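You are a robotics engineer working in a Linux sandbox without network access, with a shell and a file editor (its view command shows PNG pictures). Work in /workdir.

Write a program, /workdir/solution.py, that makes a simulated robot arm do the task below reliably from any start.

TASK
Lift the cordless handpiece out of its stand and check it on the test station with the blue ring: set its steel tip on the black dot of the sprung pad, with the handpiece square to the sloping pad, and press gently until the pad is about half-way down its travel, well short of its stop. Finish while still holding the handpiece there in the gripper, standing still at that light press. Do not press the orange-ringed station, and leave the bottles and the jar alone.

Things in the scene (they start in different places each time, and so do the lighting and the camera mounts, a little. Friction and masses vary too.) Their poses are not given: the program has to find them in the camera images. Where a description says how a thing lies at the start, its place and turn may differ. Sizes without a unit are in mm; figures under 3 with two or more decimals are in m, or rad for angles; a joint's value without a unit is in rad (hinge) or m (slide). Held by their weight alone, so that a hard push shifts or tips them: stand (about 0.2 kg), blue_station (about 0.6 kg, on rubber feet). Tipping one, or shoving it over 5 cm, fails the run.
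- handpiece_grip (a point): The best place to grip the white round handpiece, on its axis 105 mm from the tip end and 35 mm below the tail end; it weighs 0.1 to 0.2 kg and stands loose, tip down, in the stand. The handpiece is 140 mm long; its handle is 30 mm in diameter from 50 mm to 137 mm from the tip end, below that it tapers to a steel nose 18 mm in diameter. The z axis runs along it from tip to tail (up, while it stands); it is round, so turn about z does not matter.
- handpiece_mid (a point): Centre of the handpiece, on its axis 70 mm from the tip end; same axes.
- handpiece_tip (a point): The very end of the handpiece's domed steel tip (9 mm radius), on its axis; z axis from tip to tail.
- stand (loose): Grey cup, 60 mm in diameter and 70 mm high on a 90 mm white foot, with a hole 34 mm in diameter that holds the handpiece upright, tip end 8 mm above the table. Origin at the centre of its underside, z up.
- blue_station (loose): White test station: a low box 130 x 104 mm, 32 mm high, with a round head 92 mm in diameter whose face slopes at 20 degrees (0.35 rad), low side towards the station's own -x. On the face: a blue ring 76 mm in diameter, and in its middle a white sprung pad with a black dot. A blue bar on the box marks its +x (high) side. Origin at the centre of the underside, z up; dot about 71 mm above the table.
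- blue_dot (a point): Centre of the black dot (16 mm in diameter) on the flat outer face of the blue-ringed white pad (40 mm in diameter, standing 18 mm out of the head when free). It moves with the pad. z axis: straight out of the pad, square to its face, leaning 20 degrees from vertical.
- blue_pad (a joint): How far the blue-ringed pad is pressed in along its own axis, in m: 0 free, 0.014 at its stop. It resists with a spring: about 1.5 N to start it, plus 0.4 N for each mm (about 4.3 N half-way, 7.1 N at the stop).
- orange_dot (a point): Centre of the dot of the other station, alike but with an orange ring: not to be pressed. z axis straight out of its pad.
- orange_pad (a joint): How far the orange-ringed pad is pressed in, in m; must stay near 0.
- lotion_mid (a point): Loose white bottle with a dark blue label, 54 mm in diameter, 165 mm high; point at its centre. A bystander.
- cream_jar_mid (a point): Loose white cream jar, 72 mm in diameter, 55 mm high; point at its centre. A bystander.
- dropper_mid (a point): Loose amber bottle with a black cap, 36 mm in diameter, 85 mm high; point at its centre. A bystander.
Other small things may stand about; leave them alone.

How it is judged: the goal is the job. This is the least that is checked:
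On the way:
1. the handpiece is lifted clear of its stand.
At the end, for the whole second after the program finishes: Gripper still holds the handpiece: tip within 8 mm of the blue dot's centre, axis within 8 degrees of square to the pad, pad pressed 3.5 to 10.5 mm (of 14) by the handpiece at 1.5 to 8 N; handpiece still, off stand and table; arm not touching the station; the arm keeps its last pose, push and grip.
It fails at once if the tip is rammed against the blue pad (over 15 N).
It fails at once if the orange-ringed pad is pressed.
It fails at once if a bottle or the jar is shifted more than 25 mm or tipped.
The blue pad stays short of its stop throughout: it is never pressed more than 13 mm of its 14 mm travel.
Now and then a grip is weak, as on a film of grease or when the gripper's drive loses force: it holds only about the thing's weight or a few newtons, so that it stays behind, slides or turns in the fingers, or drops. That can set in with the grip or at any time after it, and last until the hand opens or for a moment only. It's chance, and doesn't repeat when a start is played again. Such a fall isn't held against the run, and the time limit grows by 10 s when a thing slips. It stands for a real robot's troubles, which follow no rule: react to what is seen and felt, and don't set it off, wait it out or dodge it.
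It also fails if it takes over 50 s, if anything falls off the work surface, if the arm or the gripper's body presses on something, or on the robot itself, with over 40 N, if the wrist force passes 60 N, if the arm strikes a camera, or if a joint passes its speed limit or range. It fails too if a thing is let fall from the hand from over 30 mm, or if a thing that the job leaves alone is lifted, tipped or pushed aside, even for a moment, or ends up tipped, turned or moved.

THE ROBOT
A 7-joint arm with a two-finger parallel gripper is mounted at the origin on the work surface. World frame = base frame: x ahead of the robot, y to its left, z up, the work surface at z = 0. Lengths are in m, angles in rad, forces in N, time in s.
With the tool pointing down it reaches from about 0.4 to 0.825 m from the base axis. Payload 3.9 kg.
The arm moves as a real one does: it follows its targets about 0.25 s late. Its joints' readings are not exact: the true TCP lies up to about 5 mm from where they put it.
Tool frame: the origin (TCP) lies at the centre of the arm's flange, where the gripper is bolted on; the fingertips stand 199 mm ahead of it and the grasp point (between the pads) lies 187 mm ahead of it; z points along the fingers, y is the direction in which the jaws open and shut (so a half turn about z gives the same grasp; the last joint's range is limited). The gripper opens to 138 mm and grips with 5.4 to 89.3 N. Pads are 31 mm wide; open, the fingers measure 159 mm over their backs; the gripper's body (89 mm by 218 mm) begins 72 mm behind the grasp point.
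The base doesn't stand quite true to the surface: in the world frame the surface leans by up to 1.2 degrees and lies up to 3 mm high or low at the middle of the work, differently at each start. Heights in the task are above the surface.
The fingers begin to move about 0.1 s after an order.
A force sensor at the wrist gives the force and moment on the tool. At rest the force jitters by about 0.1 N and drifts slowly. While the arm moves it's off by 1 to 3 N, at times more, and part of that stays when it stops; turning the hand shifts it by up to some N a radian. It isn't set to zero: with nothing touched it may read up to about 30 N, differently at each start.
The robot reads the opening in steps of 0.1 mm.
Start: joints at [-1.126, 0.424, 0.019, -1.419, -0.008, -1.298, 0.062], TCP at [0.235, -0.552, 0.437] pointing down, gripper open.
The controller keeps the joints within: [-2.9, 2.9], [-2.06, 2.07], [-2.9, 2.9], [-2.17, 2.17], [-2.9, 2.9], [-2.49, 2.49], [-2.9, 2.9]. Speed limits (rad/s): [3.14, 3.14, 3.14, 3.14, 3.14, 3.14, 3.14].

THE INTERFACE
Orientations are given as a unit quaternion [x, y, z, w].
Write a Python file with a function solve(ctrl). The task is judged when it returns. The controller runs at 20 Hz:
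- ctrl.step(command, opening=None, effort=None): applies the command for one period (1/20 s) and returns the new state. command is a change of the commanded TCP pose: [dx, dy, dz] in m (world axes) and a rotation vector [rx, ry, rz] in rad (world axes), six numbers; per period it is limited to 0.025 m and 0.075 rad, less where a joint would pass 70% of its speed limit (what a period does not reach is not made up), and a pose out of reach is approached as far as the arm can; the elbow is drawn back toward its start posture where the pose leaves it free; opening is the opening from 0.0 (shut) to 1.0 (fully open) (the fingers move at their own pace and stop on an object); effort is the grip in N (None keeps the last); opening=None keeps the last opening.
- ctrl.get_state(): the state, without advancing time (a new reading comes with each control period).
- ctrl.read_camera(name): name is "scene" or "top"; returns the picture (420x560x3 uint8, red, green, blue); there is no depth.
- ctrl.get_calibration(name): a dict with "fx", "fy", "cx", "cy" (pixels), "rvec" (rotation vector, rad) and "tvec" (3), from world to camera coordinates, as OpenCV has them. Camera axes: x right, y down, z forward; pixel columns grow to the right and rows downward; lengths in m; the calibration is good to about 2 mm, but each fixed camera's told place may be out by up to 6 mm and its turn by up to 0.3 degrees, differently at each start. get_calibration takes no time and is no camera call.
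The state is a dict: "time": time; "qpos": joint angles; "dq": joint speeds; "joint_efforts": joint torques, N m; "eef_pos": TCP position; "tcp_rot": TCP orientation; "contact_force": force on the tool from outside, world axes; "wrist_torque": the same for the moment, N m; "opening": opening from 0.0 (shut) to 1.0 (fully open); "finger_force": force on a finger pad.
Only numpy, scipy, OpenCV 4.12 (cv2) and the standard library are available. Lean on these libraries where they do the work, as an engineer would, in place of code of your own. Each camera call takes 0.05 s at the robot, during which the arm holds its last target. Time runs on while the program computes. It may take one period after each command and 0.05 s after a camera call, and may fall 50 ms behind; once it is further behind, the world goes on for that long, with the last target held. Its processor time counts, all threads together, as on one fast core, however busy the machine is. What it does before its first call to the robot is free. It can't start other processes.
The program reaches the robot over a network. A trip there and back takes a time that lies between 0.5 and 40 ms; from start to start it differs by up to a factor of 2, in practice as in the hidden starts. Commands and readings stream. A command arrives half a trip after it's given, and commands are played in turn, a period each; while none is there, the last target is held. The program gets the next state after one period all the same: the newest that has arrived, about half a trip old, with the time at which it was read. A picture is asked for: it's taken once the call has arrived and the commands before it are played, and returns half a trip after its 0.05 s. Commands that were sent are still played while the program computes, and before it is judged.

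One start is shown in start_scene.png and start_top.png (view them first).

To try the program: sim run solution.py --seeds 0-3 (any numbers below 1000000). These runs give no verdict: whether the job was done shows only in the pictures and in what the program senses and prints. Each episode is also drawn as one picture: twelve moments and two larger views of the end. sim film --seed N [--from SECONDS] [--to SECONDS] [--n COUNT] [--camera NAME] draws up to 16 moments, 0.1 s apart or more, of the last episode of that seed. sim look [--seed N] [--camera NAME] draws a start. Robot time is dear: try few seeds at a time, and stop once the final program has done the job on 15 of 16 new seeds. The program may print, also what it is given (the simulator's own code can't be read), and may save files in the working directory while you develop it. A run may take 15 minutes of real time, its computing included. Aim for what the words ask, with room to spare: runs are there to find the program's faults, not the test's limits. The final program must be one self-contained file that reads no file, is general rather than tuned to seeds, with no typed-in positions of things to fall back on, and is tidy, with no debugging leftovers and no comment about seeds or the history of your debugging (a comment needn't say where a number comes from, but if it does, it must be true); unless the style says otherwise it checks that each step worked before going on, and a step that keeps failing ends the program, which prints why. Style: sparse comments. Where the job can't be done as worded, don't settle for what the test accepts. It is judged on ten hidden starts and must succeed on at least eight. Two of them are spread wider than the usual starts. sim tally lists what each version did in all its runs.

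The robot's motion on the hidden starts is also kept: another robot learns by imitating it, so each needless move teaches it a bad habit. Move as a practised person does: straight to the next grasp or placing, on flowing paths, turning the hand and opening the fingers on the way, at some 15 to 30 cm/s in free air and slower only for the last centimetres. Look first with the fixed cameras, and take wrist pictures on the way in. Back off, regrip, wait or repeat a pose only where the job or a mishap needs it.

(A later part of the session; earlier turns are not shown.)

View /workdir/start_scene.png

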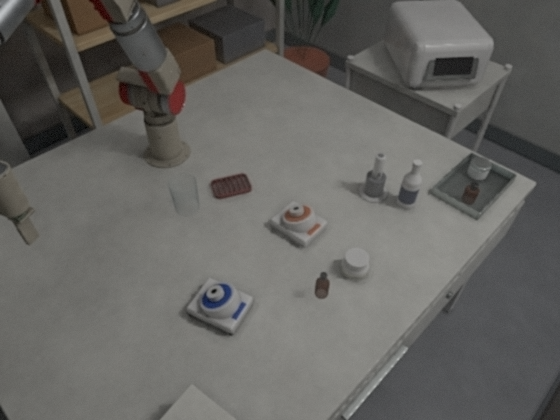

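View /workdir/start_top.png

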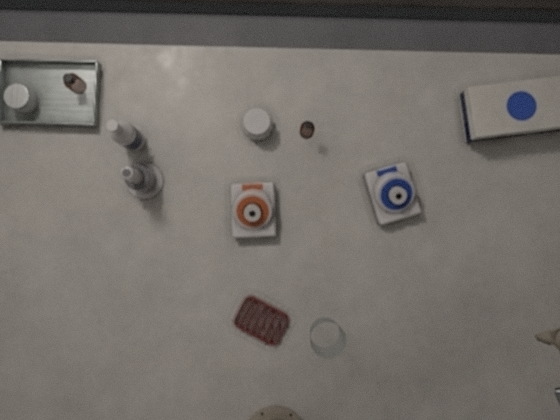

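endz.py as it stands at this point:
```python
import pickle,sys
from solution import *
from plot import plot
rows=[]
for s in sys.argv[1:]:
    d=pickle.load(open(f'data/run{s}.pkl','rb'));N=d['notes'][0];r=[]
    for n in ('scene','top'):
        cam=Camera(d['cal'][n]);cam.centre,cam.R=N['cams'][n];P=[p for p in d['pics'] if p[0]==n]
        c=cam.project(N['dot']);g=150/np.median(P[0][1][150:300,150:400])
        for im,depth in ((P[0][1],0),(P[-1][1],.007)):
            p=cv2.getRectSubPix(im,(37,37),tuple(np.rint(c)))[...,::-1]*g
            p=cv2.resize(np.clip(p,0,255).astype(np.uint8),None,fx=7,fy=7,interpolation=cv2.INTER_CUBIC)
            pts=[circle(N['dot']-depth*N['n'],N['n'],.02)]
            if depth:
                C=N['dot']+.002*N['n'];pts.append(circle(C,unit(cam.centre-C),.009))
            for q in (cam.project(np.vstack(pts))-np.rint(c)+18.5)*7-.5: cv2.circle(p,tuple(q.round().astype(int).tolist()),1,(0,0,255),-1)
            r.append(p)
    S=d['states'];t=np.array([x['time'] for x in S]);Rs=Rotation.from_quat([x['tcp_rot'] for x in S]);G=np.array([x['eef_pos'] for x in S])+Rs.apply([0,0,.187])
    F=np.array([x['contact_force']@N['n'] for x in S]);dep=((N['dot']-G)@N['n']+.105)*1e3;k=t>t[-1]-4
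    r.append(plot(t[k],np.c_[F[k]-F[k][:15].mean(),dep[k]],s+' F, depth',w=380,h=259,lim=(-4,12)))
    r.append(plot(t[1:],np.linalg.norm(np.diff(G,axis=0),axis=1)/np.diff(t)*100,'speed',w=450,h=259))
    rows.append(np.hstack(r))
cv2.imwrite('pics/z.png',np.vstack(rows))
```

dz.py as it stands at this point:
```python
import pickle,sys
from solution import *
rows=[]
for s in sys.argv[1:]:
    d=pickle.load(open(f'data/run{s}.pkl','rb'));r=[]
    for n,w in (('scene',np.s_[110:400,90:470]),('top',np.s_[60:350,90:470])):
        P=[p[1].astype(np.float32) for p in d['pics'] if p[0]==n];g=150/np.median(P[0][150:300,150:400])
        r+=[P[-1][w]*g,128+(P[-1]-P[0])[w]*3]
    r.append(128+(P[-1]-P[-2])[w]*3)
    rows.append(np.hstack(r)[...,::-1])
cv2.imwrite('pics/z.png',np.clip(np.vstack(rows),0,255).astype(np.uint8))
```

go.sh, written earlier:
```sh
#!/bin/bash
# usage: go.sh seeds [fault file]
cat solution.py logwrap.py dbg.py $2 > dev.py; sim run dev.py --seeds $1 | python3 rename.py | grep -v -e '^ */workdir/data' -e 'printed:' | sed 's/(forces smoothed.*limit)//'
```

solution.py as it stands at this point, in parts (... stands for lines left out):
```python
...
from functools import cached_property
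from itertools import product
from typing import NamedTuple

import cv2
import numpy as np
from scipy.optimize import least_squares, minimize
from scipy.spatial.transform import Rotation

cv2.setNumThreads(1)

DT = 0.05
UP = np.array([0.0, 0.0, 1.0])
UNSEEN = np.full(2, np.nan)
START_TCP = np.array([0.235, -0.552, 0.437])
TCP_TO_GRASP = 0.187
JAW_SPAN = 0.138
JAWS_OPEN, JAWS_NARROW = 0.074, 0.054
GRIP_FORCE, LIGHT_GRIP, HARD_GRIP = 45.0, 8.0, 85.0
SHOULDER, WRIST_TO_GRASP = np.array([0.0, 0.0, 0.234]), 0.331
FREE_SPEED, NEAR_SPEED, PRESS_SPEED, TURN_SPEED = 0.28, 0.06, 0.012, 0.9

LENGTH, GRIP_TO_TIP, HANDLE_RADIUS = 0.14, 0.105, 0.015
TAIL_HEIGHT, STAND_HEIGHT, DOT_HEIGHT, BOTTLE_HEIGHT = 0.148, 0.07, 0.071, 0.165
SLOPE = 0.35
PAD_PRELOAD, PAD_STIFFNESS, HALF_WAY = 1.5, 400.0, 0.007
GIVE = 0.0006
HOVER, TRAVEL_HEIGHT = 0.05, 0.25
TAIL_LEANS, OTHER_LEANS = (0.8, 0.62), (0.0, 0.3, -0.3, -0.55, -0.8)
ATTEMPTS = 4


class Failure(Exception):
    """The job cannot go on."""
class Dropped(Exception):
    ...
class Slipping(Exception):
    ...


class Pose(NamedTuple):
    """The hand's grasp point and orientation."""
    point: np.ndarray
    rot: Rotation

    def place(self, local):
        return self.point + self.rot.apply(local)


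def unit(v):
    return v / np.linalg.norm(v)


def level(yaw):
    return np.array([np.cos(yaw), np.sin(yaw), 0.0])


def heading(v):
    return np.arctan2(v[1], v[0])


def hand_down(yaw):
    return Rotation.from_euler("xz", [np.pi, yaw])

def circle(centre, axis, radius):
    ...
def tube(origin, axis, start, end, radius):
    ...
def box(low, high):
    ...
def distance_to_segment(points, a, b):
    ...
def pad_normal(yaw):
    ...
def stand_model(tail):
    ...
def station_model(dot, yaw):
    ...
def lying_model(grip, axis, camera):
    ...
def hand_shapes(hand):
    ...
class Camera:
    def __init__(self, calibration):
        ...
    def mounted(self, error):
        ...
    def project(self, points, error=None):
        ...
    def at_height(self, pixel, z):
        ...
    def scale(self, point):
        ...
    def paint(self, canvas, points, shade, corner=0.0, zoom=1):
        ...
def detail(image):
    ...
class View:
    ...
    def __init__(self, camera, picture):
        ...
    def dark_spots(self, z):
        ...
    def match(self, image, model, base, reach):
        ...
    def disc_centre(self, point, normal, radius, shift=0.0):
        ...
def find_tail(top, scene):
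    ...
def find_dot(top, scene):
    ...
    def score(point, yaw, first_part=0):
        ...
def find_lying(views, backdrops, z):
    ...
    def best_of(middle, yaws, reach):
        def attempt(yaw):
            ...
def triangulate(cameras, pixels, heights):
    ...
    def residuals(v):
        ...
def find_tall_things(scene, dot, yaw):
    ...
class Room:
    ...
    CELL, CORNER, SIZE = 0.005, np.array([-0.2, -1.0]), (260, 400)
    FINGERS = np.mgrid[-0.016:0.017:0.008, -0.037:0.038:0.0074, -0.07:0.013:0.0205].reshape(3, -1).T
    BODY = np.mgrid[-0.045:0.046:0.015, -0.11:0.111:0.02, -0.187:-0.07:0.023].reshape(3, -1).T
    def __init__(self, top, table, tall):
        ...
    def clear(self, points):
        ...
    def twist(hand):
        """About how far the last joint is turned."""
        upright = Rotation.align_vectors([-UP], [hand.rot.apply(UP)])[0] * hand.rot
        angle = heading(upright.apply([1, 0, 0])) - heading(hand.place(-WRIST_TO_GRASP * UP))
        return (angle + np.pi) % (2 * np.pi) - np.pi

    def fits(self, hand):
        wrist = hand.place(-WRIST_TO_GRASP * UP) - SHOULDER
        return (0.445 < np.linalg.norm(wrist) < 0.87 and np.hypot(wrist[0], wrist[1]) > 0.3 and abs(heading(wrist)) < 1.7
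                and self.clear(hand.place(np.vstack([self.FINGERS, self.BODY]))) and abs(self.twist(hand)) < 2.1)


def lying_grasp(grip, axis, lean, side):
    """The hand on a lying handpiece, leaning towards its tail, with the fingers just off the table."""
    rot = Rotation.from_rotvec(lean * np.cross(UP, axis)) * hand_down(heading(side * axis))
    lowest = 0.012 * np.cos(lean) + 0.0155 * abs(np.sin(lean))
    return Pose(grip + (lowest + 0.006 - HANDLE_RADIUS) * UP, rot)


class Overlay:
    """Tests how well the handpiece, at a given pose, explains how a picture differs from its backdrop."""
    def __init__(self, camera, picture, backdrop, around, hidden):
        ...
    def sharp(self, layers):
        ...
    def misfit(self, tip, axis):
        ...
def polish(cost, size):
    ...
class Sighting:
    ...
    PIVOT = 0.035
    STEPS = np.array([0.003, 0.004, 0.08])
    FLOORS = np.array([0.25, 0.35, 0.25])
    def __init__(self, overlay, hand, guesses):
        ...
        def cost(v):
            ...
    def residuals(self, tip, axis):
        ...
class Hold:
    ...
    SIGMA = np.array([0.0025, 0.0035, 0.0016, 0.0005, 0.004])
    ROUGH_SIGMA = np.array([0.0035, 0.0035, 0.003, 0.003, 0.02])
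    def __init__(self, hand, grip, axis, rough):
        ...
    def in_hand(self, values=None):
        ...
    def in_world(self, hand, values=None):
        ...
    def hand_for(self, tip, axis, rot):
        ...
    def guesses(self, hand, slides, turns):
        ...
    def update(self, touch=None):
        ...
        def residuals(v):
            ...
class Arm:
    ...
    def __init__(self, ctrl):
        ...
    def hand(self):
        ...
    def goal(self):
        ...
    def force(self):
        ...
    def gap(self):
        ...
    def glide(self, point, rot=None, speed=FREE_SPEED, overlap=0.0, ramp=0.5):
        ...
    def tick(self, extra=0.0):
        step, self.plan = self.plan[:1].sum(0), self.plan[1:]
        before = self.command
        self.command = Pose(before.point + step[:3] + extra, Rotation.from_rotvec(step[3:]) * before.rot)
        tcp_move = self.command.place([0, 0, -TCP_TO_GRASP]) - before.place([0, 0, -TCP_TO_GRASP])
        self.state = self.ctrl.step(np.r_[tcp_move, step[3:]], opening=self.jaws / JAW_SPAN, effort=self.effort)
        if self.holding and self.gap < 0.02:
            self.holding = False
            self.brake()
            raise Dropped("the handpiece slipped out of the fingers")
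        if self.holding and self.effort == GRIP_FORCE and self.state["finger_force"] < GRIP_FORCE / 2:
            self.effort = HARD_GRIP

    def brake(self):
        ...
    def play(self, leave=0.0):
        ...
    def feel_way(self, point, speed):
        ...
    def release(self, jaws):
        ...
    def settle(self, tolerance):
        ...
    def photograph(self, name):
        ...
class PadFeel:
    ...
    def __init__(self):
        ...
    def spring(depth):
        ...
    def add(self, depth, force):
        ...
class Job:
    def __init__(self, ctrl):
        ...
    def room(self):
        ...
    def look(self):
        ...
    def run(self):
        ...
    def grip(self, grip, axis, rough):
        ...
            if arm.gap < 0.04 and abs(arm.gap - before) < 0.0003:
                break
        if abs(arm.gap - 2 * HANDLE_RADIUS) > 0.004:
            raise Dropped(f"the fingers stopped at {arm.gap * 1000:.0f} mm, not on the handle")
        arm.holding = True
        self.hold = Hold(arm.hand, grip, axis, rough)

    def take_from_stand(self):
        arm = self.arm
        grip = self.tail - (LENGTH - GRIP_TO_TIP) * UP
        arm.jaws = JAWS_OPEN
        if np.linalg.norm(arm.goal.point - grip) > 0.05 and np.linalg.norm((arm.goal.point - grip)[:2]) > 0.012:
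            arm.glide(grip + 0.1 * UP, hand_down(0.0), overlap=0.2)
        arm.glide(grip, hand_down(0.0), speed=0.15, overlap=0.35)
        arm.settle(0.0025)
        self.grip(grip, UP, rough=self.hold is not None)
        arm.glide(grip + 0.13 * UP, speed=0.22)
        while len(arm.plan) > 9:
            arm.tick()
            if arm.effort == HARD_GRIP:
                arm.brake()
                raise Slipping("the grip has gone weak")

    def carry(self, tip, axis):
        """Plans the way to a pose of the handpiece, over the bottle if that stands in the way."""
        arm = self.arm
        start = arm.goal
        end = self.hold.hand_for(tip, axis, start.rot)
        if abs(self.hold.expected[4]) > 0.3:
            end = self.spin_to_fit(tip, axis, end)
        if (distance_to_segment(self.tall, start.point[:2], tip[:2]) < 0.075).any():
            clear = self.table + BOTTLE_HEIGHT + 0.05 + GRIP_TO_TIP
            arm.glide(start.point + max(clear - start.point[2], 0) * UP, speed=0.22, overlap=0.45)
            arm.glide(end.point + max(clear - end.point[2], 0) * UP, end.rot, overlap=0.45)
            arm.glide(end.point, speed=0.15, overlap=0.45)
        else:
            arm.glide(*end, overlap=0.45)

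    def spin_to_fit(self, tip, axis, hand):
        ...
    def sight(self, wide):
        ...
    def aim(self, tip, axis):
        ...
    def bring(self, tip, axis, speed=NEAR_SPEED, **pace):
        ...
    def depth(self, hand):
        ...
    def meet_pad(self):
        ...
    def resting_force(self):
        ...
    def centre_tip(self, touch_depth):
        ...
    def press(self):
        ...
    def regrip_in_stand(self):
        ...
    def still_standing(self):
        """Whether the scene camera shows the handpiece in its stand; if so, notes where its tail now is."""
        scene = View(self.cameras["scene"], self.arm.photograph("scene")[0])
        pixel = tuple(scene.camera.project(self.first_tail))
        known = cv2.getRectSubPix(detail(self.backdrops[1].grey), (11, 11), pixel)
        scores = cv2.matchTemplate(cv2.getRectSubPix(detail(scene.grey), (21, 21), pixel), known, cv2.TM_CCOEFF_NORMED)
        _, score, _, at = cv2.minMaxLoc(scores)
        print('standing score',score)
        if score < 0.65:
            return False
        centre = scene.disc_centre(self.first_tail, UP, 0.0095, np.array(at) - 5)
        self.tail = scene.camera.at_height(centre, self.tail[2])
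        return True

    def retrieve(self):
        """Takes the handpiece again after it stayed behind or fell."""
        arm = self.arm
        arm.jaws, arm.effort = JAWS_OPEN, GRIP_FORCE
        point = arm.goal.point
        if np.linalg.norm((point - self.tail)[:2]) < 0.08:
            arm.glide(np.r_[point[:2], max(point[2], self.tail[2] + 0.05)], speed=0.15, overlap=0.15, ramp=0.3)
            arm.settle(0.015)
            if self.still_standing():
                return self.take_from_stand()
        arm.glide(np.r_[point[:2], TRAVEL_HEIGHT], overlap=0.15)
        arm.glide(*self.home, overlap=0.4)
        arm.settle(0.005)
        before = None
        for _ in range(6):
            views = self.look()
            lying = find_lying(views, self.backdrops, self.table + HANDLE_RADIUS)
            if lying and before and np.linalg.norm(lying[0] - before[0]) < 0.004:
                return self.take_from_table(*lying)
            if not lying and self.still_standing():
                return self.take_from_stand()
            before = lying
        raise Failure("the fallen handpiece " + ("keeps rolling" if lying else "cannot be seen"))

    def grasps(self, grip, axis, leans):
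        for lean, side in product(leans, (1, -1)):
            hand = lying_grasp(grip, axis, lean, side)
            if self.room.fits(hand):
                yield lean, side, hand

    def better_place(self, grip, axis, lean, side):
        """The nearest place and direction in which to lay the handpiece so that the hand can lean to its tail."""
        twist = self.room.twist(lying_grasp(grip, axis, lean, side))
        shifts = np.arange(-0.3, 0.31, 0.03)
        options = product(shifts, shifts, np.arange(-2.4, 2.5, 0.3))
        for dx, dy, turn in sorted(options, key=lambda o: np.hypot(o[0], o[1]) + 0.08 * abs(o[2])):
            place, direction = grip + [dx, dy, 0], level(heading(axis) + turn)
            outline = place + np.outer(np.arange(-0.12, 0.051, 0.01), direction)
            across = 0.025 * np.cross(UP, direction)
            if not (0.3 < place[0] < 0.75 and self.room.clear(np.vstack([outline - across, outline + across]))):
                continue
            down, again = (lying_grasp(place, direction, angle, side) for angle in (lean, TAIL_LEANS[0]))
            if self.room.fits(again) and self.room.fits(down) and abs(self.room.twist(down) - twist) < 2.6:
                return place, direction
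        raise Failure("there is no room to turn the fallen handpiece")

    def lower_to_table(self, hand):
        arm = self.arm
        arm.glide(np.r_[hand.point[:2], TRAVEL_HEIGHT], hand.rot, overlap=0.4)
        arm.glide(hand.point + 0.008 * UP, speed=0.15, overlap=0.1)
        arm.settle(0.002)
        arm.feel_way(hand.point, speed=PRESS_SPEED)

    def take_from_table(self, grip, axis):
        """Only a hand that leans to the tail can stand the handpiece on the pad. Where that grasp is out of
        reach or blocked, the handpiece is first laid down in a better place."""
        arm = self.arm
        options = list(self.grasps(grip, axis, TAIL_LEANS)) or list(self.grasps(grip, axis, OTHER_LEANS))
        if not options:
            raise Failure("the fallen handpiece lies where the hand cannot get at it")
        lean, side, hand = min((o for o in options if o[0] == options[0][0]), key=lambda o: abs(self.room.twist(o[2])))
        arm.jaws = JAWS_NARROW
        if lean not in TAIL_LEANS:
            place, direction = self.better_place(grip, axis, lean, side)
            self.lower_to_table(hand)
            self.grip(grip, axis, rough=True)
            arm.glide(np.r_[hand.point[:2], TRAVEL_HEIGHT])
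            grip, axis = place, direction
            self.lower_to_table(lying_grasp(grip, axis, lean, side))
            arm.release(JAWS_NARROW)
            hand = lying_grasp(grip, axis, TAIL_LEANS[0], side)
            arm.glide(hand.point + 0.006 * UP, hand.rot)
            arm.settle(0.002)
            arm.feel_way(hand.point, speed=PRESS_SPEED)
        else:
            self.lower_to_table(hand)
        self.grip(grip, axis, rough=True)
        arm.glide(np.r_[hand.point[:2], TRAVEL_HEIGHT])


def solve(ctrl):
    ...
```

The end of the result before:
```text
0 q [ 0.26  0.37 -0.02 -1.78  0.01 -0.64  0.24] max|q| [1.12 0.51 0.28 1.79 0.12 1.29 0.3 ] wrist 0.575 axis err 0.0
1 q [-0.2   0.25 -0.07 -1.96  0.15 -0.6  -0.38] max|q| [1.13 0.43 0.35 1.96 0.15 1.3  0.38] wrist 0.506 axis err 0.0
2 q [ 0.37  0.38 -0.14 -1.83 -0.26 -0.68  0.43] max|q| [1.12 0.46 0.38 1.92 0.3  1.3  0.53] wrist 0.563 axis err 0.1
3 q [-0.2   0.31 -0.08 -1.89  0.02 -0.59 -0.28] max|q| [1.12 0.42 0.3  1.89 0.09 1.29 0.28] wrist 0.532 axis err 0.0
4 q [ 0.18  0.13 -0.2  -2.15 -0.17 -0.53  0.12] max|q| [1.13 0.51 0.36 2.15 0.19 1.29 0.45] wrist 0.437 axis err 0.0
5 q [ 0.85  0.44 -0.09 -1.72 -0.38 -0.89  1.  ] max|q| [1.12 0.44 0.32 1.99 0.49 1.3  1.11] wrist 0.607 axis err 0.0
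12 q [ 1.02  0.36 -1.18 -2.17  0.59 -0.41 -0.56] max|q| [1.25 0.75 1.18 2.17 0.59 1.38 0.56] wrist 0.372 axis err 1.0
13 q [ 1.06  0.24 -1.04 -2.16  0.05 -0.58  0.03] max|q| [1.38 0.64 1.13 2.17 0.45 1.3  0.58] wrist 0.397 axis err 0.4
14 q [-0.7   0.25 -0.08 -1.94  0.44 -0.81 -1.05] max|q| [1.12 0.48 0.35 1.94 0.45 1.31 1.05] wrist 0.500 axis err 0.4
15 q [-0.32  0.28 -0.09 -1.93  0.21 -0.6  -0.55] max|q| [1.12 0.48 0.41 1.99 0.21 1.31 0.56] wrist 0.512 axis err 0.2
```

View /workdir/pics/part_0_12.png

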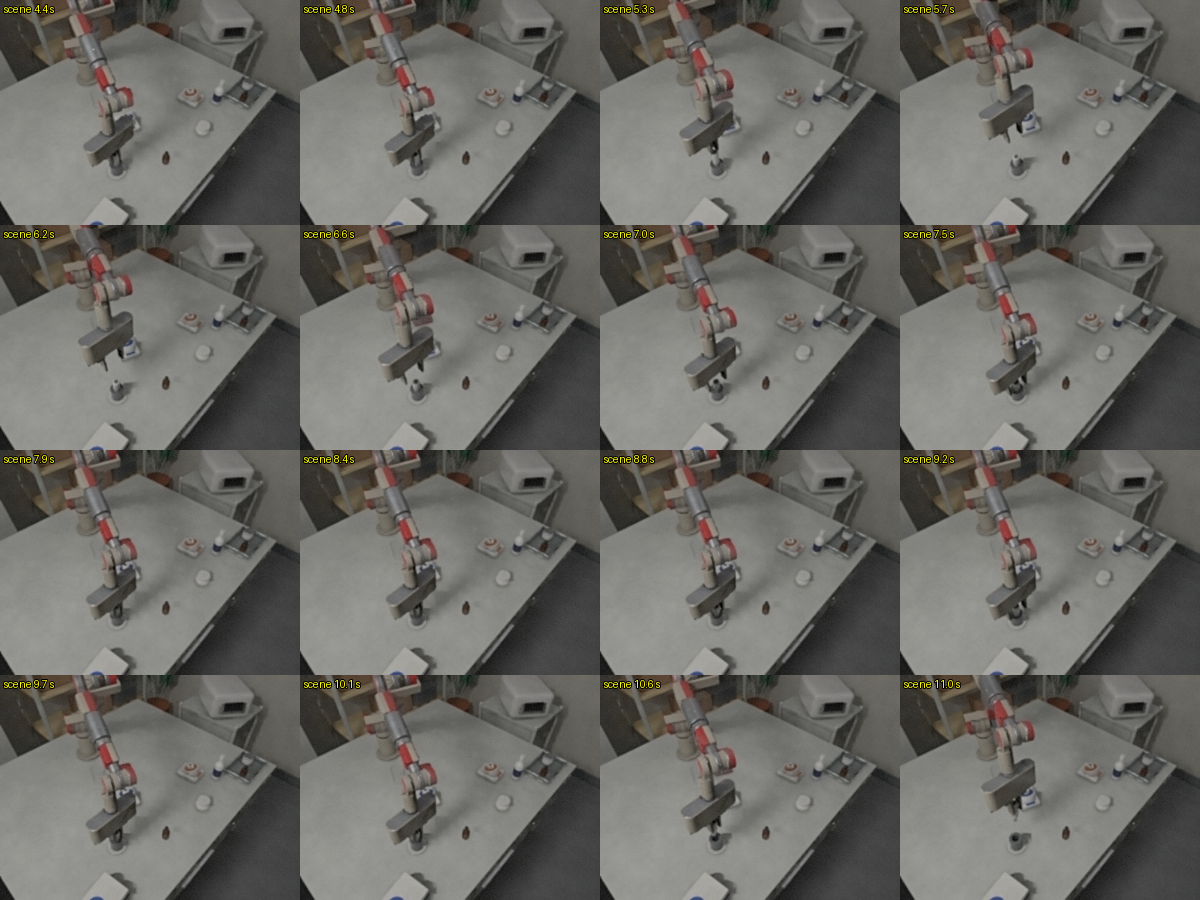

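```bash
cd /workdir; cat > bias.py <<'E'
import pickle,sys
from solution import *
np.set_printoptions(precision=1,suppress=True)
out=[]
for s in sys.argv[1:]:
    d=pickle.load(open(f'data/run{s}.pkl','rb'));N=d['notes'][0];cam=Camera(d['cal']['scene']);cam.centre,cam.R=N['cams']['scene'];P=[p for p in d['pics'] if p[0]=='scene'];n=N['n']
    hv=[x['hold'] for x in d['notes'] if 'hold' in x][-1]
    def pose(x): R=Rotation.from_quat(x['tcp_rot']);return Pose(x['eef_pos']+R.apply([0,0,.187]),R)
    h=Hold(Pose(np.zeros(3),hand_down(0)),np.zeros(3),UP,False);h.values=np.array([0,0,0,0,hv[4] if abs(hv[4])>.05 else 0])
    _,im,a,b=P[-2];hand=Pose((pose(a).point+pose(b).point)/2,pose(b).rot)
    o=Overlay(cam,im,P[0][1],np.array([t for t,_ in h.guesses(hand,[.01],[-.1,.1])]+[hand.point]),hand_shapes(hand)+[tube(N['tail'],UP,-.078,0,.018)])
    sg=Sighting(o,hand,h.guesses(hand,[0],[0]));f=PadFeel()
    for x in d['states']:
        if x['time']>b['time']:
            dep=(N['dot']-h.in_world(pose(x))[0])@n;f.add(dep,x['contact_force']@n)
            if f.touch is not None and dep>f.touch+.0055: break
    out.append([sg.found[0]*3,sg.found[1]*4,f.touch*1e3,sg.found[1]*4-f.touch*1e3,np.degrees(sg.found[2]*.08)]);print(s,np.array(out[-1]))
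print('across, along, touch, along-touch, turn: mean',np.mean(out,0),'sd',np.std(out,0,ddof=1))
E
python3 bias.py 0 1 2 3 4 5 13 14 15; python3 - <<'E'
import pickle,numpy as np
d=pickle.load(open('/workdir/data/run12.pkl','rb'))
for s in d['states']:
    if 7.7<s['time']<8.6 or 4.8<s['time']<5.35: print('%.2f z %.1f gap %.1f ff %.1f'%(s['time'],s['eef_pos'][2]*1e3-187,s['opening']*138,s['finger_force']))
E
```

```text
0 [-1.8 -1.3 -0.7 -0.6  1.7]
1 [ 0.7  2.6 -2.7  5.3 -0.5]
2 [-2.2  2.2  1.1  1.1  0.8]
3 [-0.6 -1.9  0.1 -2.1  1.4]
4 [2.3 4.9 1.5 3.4 0.2]
5 [-2.2  0.6 -1.1  1.7 -0. ]
13 [-1.8 -2.3 -3.7  1.3  1.8]
14 [-1.1  2.2 -0.5  2.7 -2.4]
15 [ 0.8  4.4  1.9  2.6 -0.3]
across, along, touch, along-touch, turn: mean [-0.7  1.3 -0.4  1.7  0.3] sd [1.6 2.7 1.9 2.2 1.3]
4.83 z 117.1 gap 29.5 ff 26.2
4.88 z 118.9 gap 29.5 ff 26.2
4.93 z 122.4 gap 29.5 ff 26.2
4.98 z 129.0 gap 29.5 ff 26.2
5.03 z 138.0 gap 29.5 ff 26.2
5.08 z 147.9 gap 29.5 ff 26.2
5.13 z 157.7 gap 29.9 ff 0.0
5.18 z 168.0 gap 30.6 ff 0.0
5.23 z 178.5 gap 29.9 ff 0.0
5.28 z 188.7 gap 21.7 ff 0.0
5.33 z 198.4 gap 10.1 ff 0.0
7.72 z 115.1 gap 53.0 ff 0.0
7.77 z 115.0 gap 40.0 ff 0.0
7.82 z 115.0 gap 29.3 ff 44.7
7.87 z 115.1 gap 29.3 ff 44.6
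7.92 z 115.1 gap 29.3 ff 44.6
7.97 z 115.1 gap 29.3 ff 44.6
8.02 z 115.0 gap 29.6 ff 15.0
8.07 z 115.0 gap 29.8 ff 8.0
8.12 z 115.0 gap 29.8 ff 8.0
8.17 z 115.0 gap 29.8 ff 8.0
8.22 z 115.0 gap 29.8 ff 8.0
8.27 z 115.0 gap 29.8 ff 8.0
8.32 z 115.0 gap 29.8 ff 8.0
8.37 z 115.1 gap 29.8 ff 8.0
8.42 z 115.1 gap 29.8 ff 8.0
8.47 z 115.5 gap 29.8 ff 8.0
8.52 z 115.9 gap 29.8 ff 8.0
8.57 z 116.0 gap 29.8 ff 8.0
```

```bash
cd /workdir; python3 - <<'E'
s=open('solution.py').read()
def rep(a,b,n=1):
    global s
    assert s.count(a)>=1,a
    s=s.replace(a,b,n)
def between(a,b,new):
    global s
    i=s.index(a);j=s.index(b,i);s=s[:i]+new+s[j:]
rep("        print('standing score',score)\n","")
rep('< GRIP_FORCE / 2:','< 0.75 * GRIP_FORCE:')
rep('''    def place(self, local):
        return self.point + self.rot.apply(local)
''','''    def place(self, local):
        return self.point + self.rot.apply(local)

    @property
    def wrist(self):
        """The wrist's centre as seen from the shoulder."""
        return self.place([0, 0, -WRIST_TO_GRASP]) - SHOULDER

    @property
    def overreach(self):
        """How far the wrist lies outside the arm's easy reach."""
        reach = np.linalg.norm(self.wrist)
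        return max(REACH[0] - reach, reach - REACH[1], 0.0)
''')
rep('SHOULDER, WRIST_TO_GRASP = np.array([0.0, 0.0, 0.234]), 0.331','SHOULDER, WRIST_TO_GRASP, REACH = np.array([0.0, 0.0, 0.234]), 0.331, (0.46, 0.87)')
rep('heading(hand.place(-WRIST_TO_GRASP * UP))','heading(hand.wrist)')
between('''        wrist = hand.place(-WRIST''','\n\n\ndef lying_grasp','''        return (not hand.overreach and abs(heading(hand.wrist)) < 1.7 and np.linalg.norm(hand.wrist[:2]) > 0.3
                and self.clear(hand.place(np.vstack([self.FINGERS, self.BODY]))) and abs(self.twist(hand)) < 2.1)''')
between('    def take_from_stand(self):','        arm.settle(0.0025)','''    def slant_for(self, grip):
        """The hand's orientation at the stand: upright, unless the stand or the press needs a slant to be in reach."""
        def cost(hand):
            hold = Hold(hand, grip, UP, rough=False)
            poses = [hand, Pose(grip + LIFT * UP, hand.rot), hold.hand_for(self.dot, self.normal, hand.rot)]
            body = hand.place(Room.BODY)
            low = body[body[:, 2] < self.table + BOTTLE_HEIGHT + 0.012, :2]
            return sum(pose.overreach for pose in poses) + (cdist(low, self.tall) < 0.05).any()

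        slants = sorted(np.arange(-4, 10) * 0.05, key=abs)
        return min((Pose(grip, Rotation.from_euler("y", slant) * hand_down(0.0)) for slant in slants), key=cost).rot

    def take_from_stand(self):
        arm = self.arm
        grip = self.tail - (LENGTH - GRIP_TO_TIP) * UP
        rot = self.slant_for(grip)
        arm.jaws = JAWS_OPEN
        away = arm.goal.point - grip
        if away[2] > 0.05 and np.linalg.norm(away[:2]) > 0.012:
            arm.glide(grip + 0.1 * UP, rot, overlap=0.2)
        arm.glide(grip, rot, speed=0.15, overlap=0.35)
''')
rep('arm.glide(grip + 0.13 * UP, speed=0.22)','arm.glide(grip + LIFT * UP, speed=0.22)')
rep('HOVER, TRAVEL_HEIGHT = 0.05, 0.25','LIFT, HOVER, TRAVEL_HEIGHT = 0.13, 0.05, 0.25')
rep('abs(self.hold.expected[4]) > 0.3','abs(self.hold.expected[4]) > 0.6')
rep('from scipy.spatial.transform','from scipy.spatial.distance import cdist\nfrom scipy.spatial.transform')
between('''        point = arm.goal.point
        if np.linalg.norm((point - self.tail)''','''        arm.glide(*self.home''','''        point = arm.goal.point
        arm.glide(np.r_[point[:2], max(point[2], self.tail[2] + 0.065)], speed=0.15, overlap=0.15, ramp=0.3)
        arm.settle(0.015)
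        if self.still_standing():
            return self.take_from_stand()
        arm.glide(np.r_[point[:2], TRAVEL_HEIGHT])
''')
open('solution.py','w').write(s)
E
python3 - <<'E'
import pickle,numpy as np,glob
for f in sorted(glob.glob('/workdir/data/run*.pkl')):
    S=pickle.load(open(f,'rb'))['states'];ff=np.array([s['finger_force'] for s in S if .0285<s['opening']*.138<.0302])
    print(f[14:],len(ff),np.unique((ff[2:]/3).round()*3))
E
cat >> dbg.py <<'E'
_wrap(Job, 'slant_for', lambda j, r, a, k: print('   slant %.0f' % np.degrees(np.arcsin(-r.apply(UP)[0]))))
_wrap(Job, 'better_place', lambda j, r, a, k: print('   relay', a[0] * 1e3, a[1] * 10, a[2:], '->', r[0] * 1e3, r[1] * 10))
_wrap(Job, 'lower_to_table', lambda j, r, a, k: print('   t %.1f at table' % j.arm.state['time'], j.arm.hand.point * 1e3, a[0].point * 1e3, j.arm.state['qpos']))
_wrap(Arm, 'feel_way', lambda j, r, a, k: print('   feel_way', r))
E
(cat f_base.py; echo 'FAULT=lambda h:(1.6+(h%10)*.12,6,.034,False)') > f4.py; ./go.sh 16-19 f4.py
```

```text
run0.pkl 138 [45.]
run1.pkl 148 [12. 24. 45.]
run10.pkl 41 [45.]
run11.pkl 34 [45.]
run12.pkl 249 [ 0.  9. 15. 27. 30. 45.]
run13.pkl 172 [ 0.  3. 45.]
run14.pkl 146 [15. 45.]
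run15.pkl 149 [ 0.  6. 45.]
run2.pkl 124 [45.]
run3.pkl 126 [45.]
run4.pkl 133 [45.]
run5.pkl 169 [45.]
run6.pkl 42 [ 9. 45.]
run7.pkl 40 [ 9. 45.]
run8.pkl 49 [ 6. 45.]
run9.pkl 17 [ 9. 12. 45.]
seed 16: ran (19.32 s, 3.25 s of it while the program computed)
  peaks : {'wrist_N': 4.71, 'joint_speed': 0.19}
    tail [ 380.4 -175.3  148.8] dot [566.2 -95.6  71.1] yaw 19
       slant -0
       fault (1.6, 6, 0.034, False)
       t 3.8 grip gap 29.2 ff 44.9
       sighting misfit 0.83 sigma*10 [ 6.8 23.6  6.9]    hold [-1.1 13.4 -0.8  0.   0.1] 1
    5.9 s: the handpiece slipped out of the fingers
       slant 3
    9.0 s: the fingers stopped at 0 mm, not on the handle
    Stopped: the fallen handpiece keeps rolling
    end time 16.85
seed 17: ran (15.59 s, 1.89 s of it while the program computed)
  peaks : {'wrist_N': 5.2, 'joint_speed': 0.32}
    tail [607.8 239.3 151.2] dot [ 496.7 -216.9   66.1] yaw 7
       slant -0
       fault (2.3200000000000003, 6, 0.034, False)
       t 5.5 grip gap 29.5 ff 44.7
    8.3 s: the handpiece slipped out of the fingers
    Stopped: the fallen handpiece lies where the hand cannot get at it
    end time 13.11
seed 18: ran (14.35 s, 1.34 s of it while the program computed)
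  peaks : {'wrist_N': 4.95, 'joint_speed': 0.3}
    tail [480.4 264.9 148.2] dot [ 432.4 -319.5   69.8] yaw 3
       slant -0
       fault (1.7200000000000002, 6, 0.034, False)
       t 5.3 grip gap 29.3 ff 44.6
    7.6 s: the handpiece slipped out of the fingers
    Stopped: the fallen handpiece lies where the hand cannot get at it
    end time 11.88
seed 19: ran (36.24 s, 1.48 s of it while the program computed)
  peaks : {'wrist_N': 3.69, 'joint_speed': 0.51}
    tail [548.9   3.9 149. ] dot [ 580.3 -192.4   71.2] yaw 2
       slant -0
       fault (1.7200000000000002, 6, 0.034, False)
       t 4.5 grip gap 29.2 ff 44.9
       sighting misfit 0.96 sigma*10 [18.8 18.4 23. ] 6.8 s: the handpiece slipped out of the fingers
       relay [ 339.2 -229.3   15.6] [-9.8 -2.2  0. ] (-0.3, -1) -> [ 369.2 -259.3   15.6] [-6.8 -7.3  0. ]
       feel_way True
       t 16.4 at table [ 338.8 -229.    23. ] [ 339.2 -229.3   22.6] [-0.3  0.5 -0.1 -2.  -0.2 -0.9 -0.5]
       t 16.8 grip gap 29.9 ff 41.3
       feel_way True
       t 22.1 at table [ 369.7 -259.4   23.3] [ 369.2 -259.3   22.6] [-0.2  0.5 -0.1 -2.  -0.3 -0.7 -0.9]
       feel_way True
       t 25.7 grip gap 28.9 ff 43.6
       sighting misfit 0.35 sigma*10 [3.5 4.8 4.1]    hold [-8.7  4.  10.7  4.1 42.2] 1
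       sighting misfit 0.38 sigma*10 [3.6 5.2 4.3]    hold [-8.5  3.9 10.5  4.5 41.4] 2
       t 32.1 touch 3.7
       hold [-7.9  7.3  9.3  1.6 41.9] 2
    Holding the pad down with 4.0 N
    end time 33.77
seed 16 drawn, picture: /workdir/pics/film_40_16.png
seed 17 drawn, picture: /workdir/pics/film_40_17.png
seed 18 drawn, picture: /workdir/pics/film_40_18.png
seed 19 drawn, picture: /workdir/pics/film_40_19.png
4 run
```

```bash
cd /workdir; for s in 16 17 18 19; do cp data/run$s.pkl data/drop$s.pkl; done; python3 endz.py 19; cp pics/z.png pics/z2.png; python3 dz.py 16 17 18; python3 - <<'E'
import pickle,numpy as np
d=pickle.load(open('/workdir/data/run1.pkl','rb'))
print([(round(s['time'],2),round(s['finger_force'])) for s in d['states'] if 4.6<s['time'] and s['finger_force']<40])
E
```

View /workdir/pics/z.png

View /workdir/pics/film_40_19.png

View /workdir/pics/z2.png

View /workdir/pics/film_40_16.png

```text
[(4.65, 0), (4.7, 0), (4.75, 0), (5.9, 25), (5.95, 13)]
```

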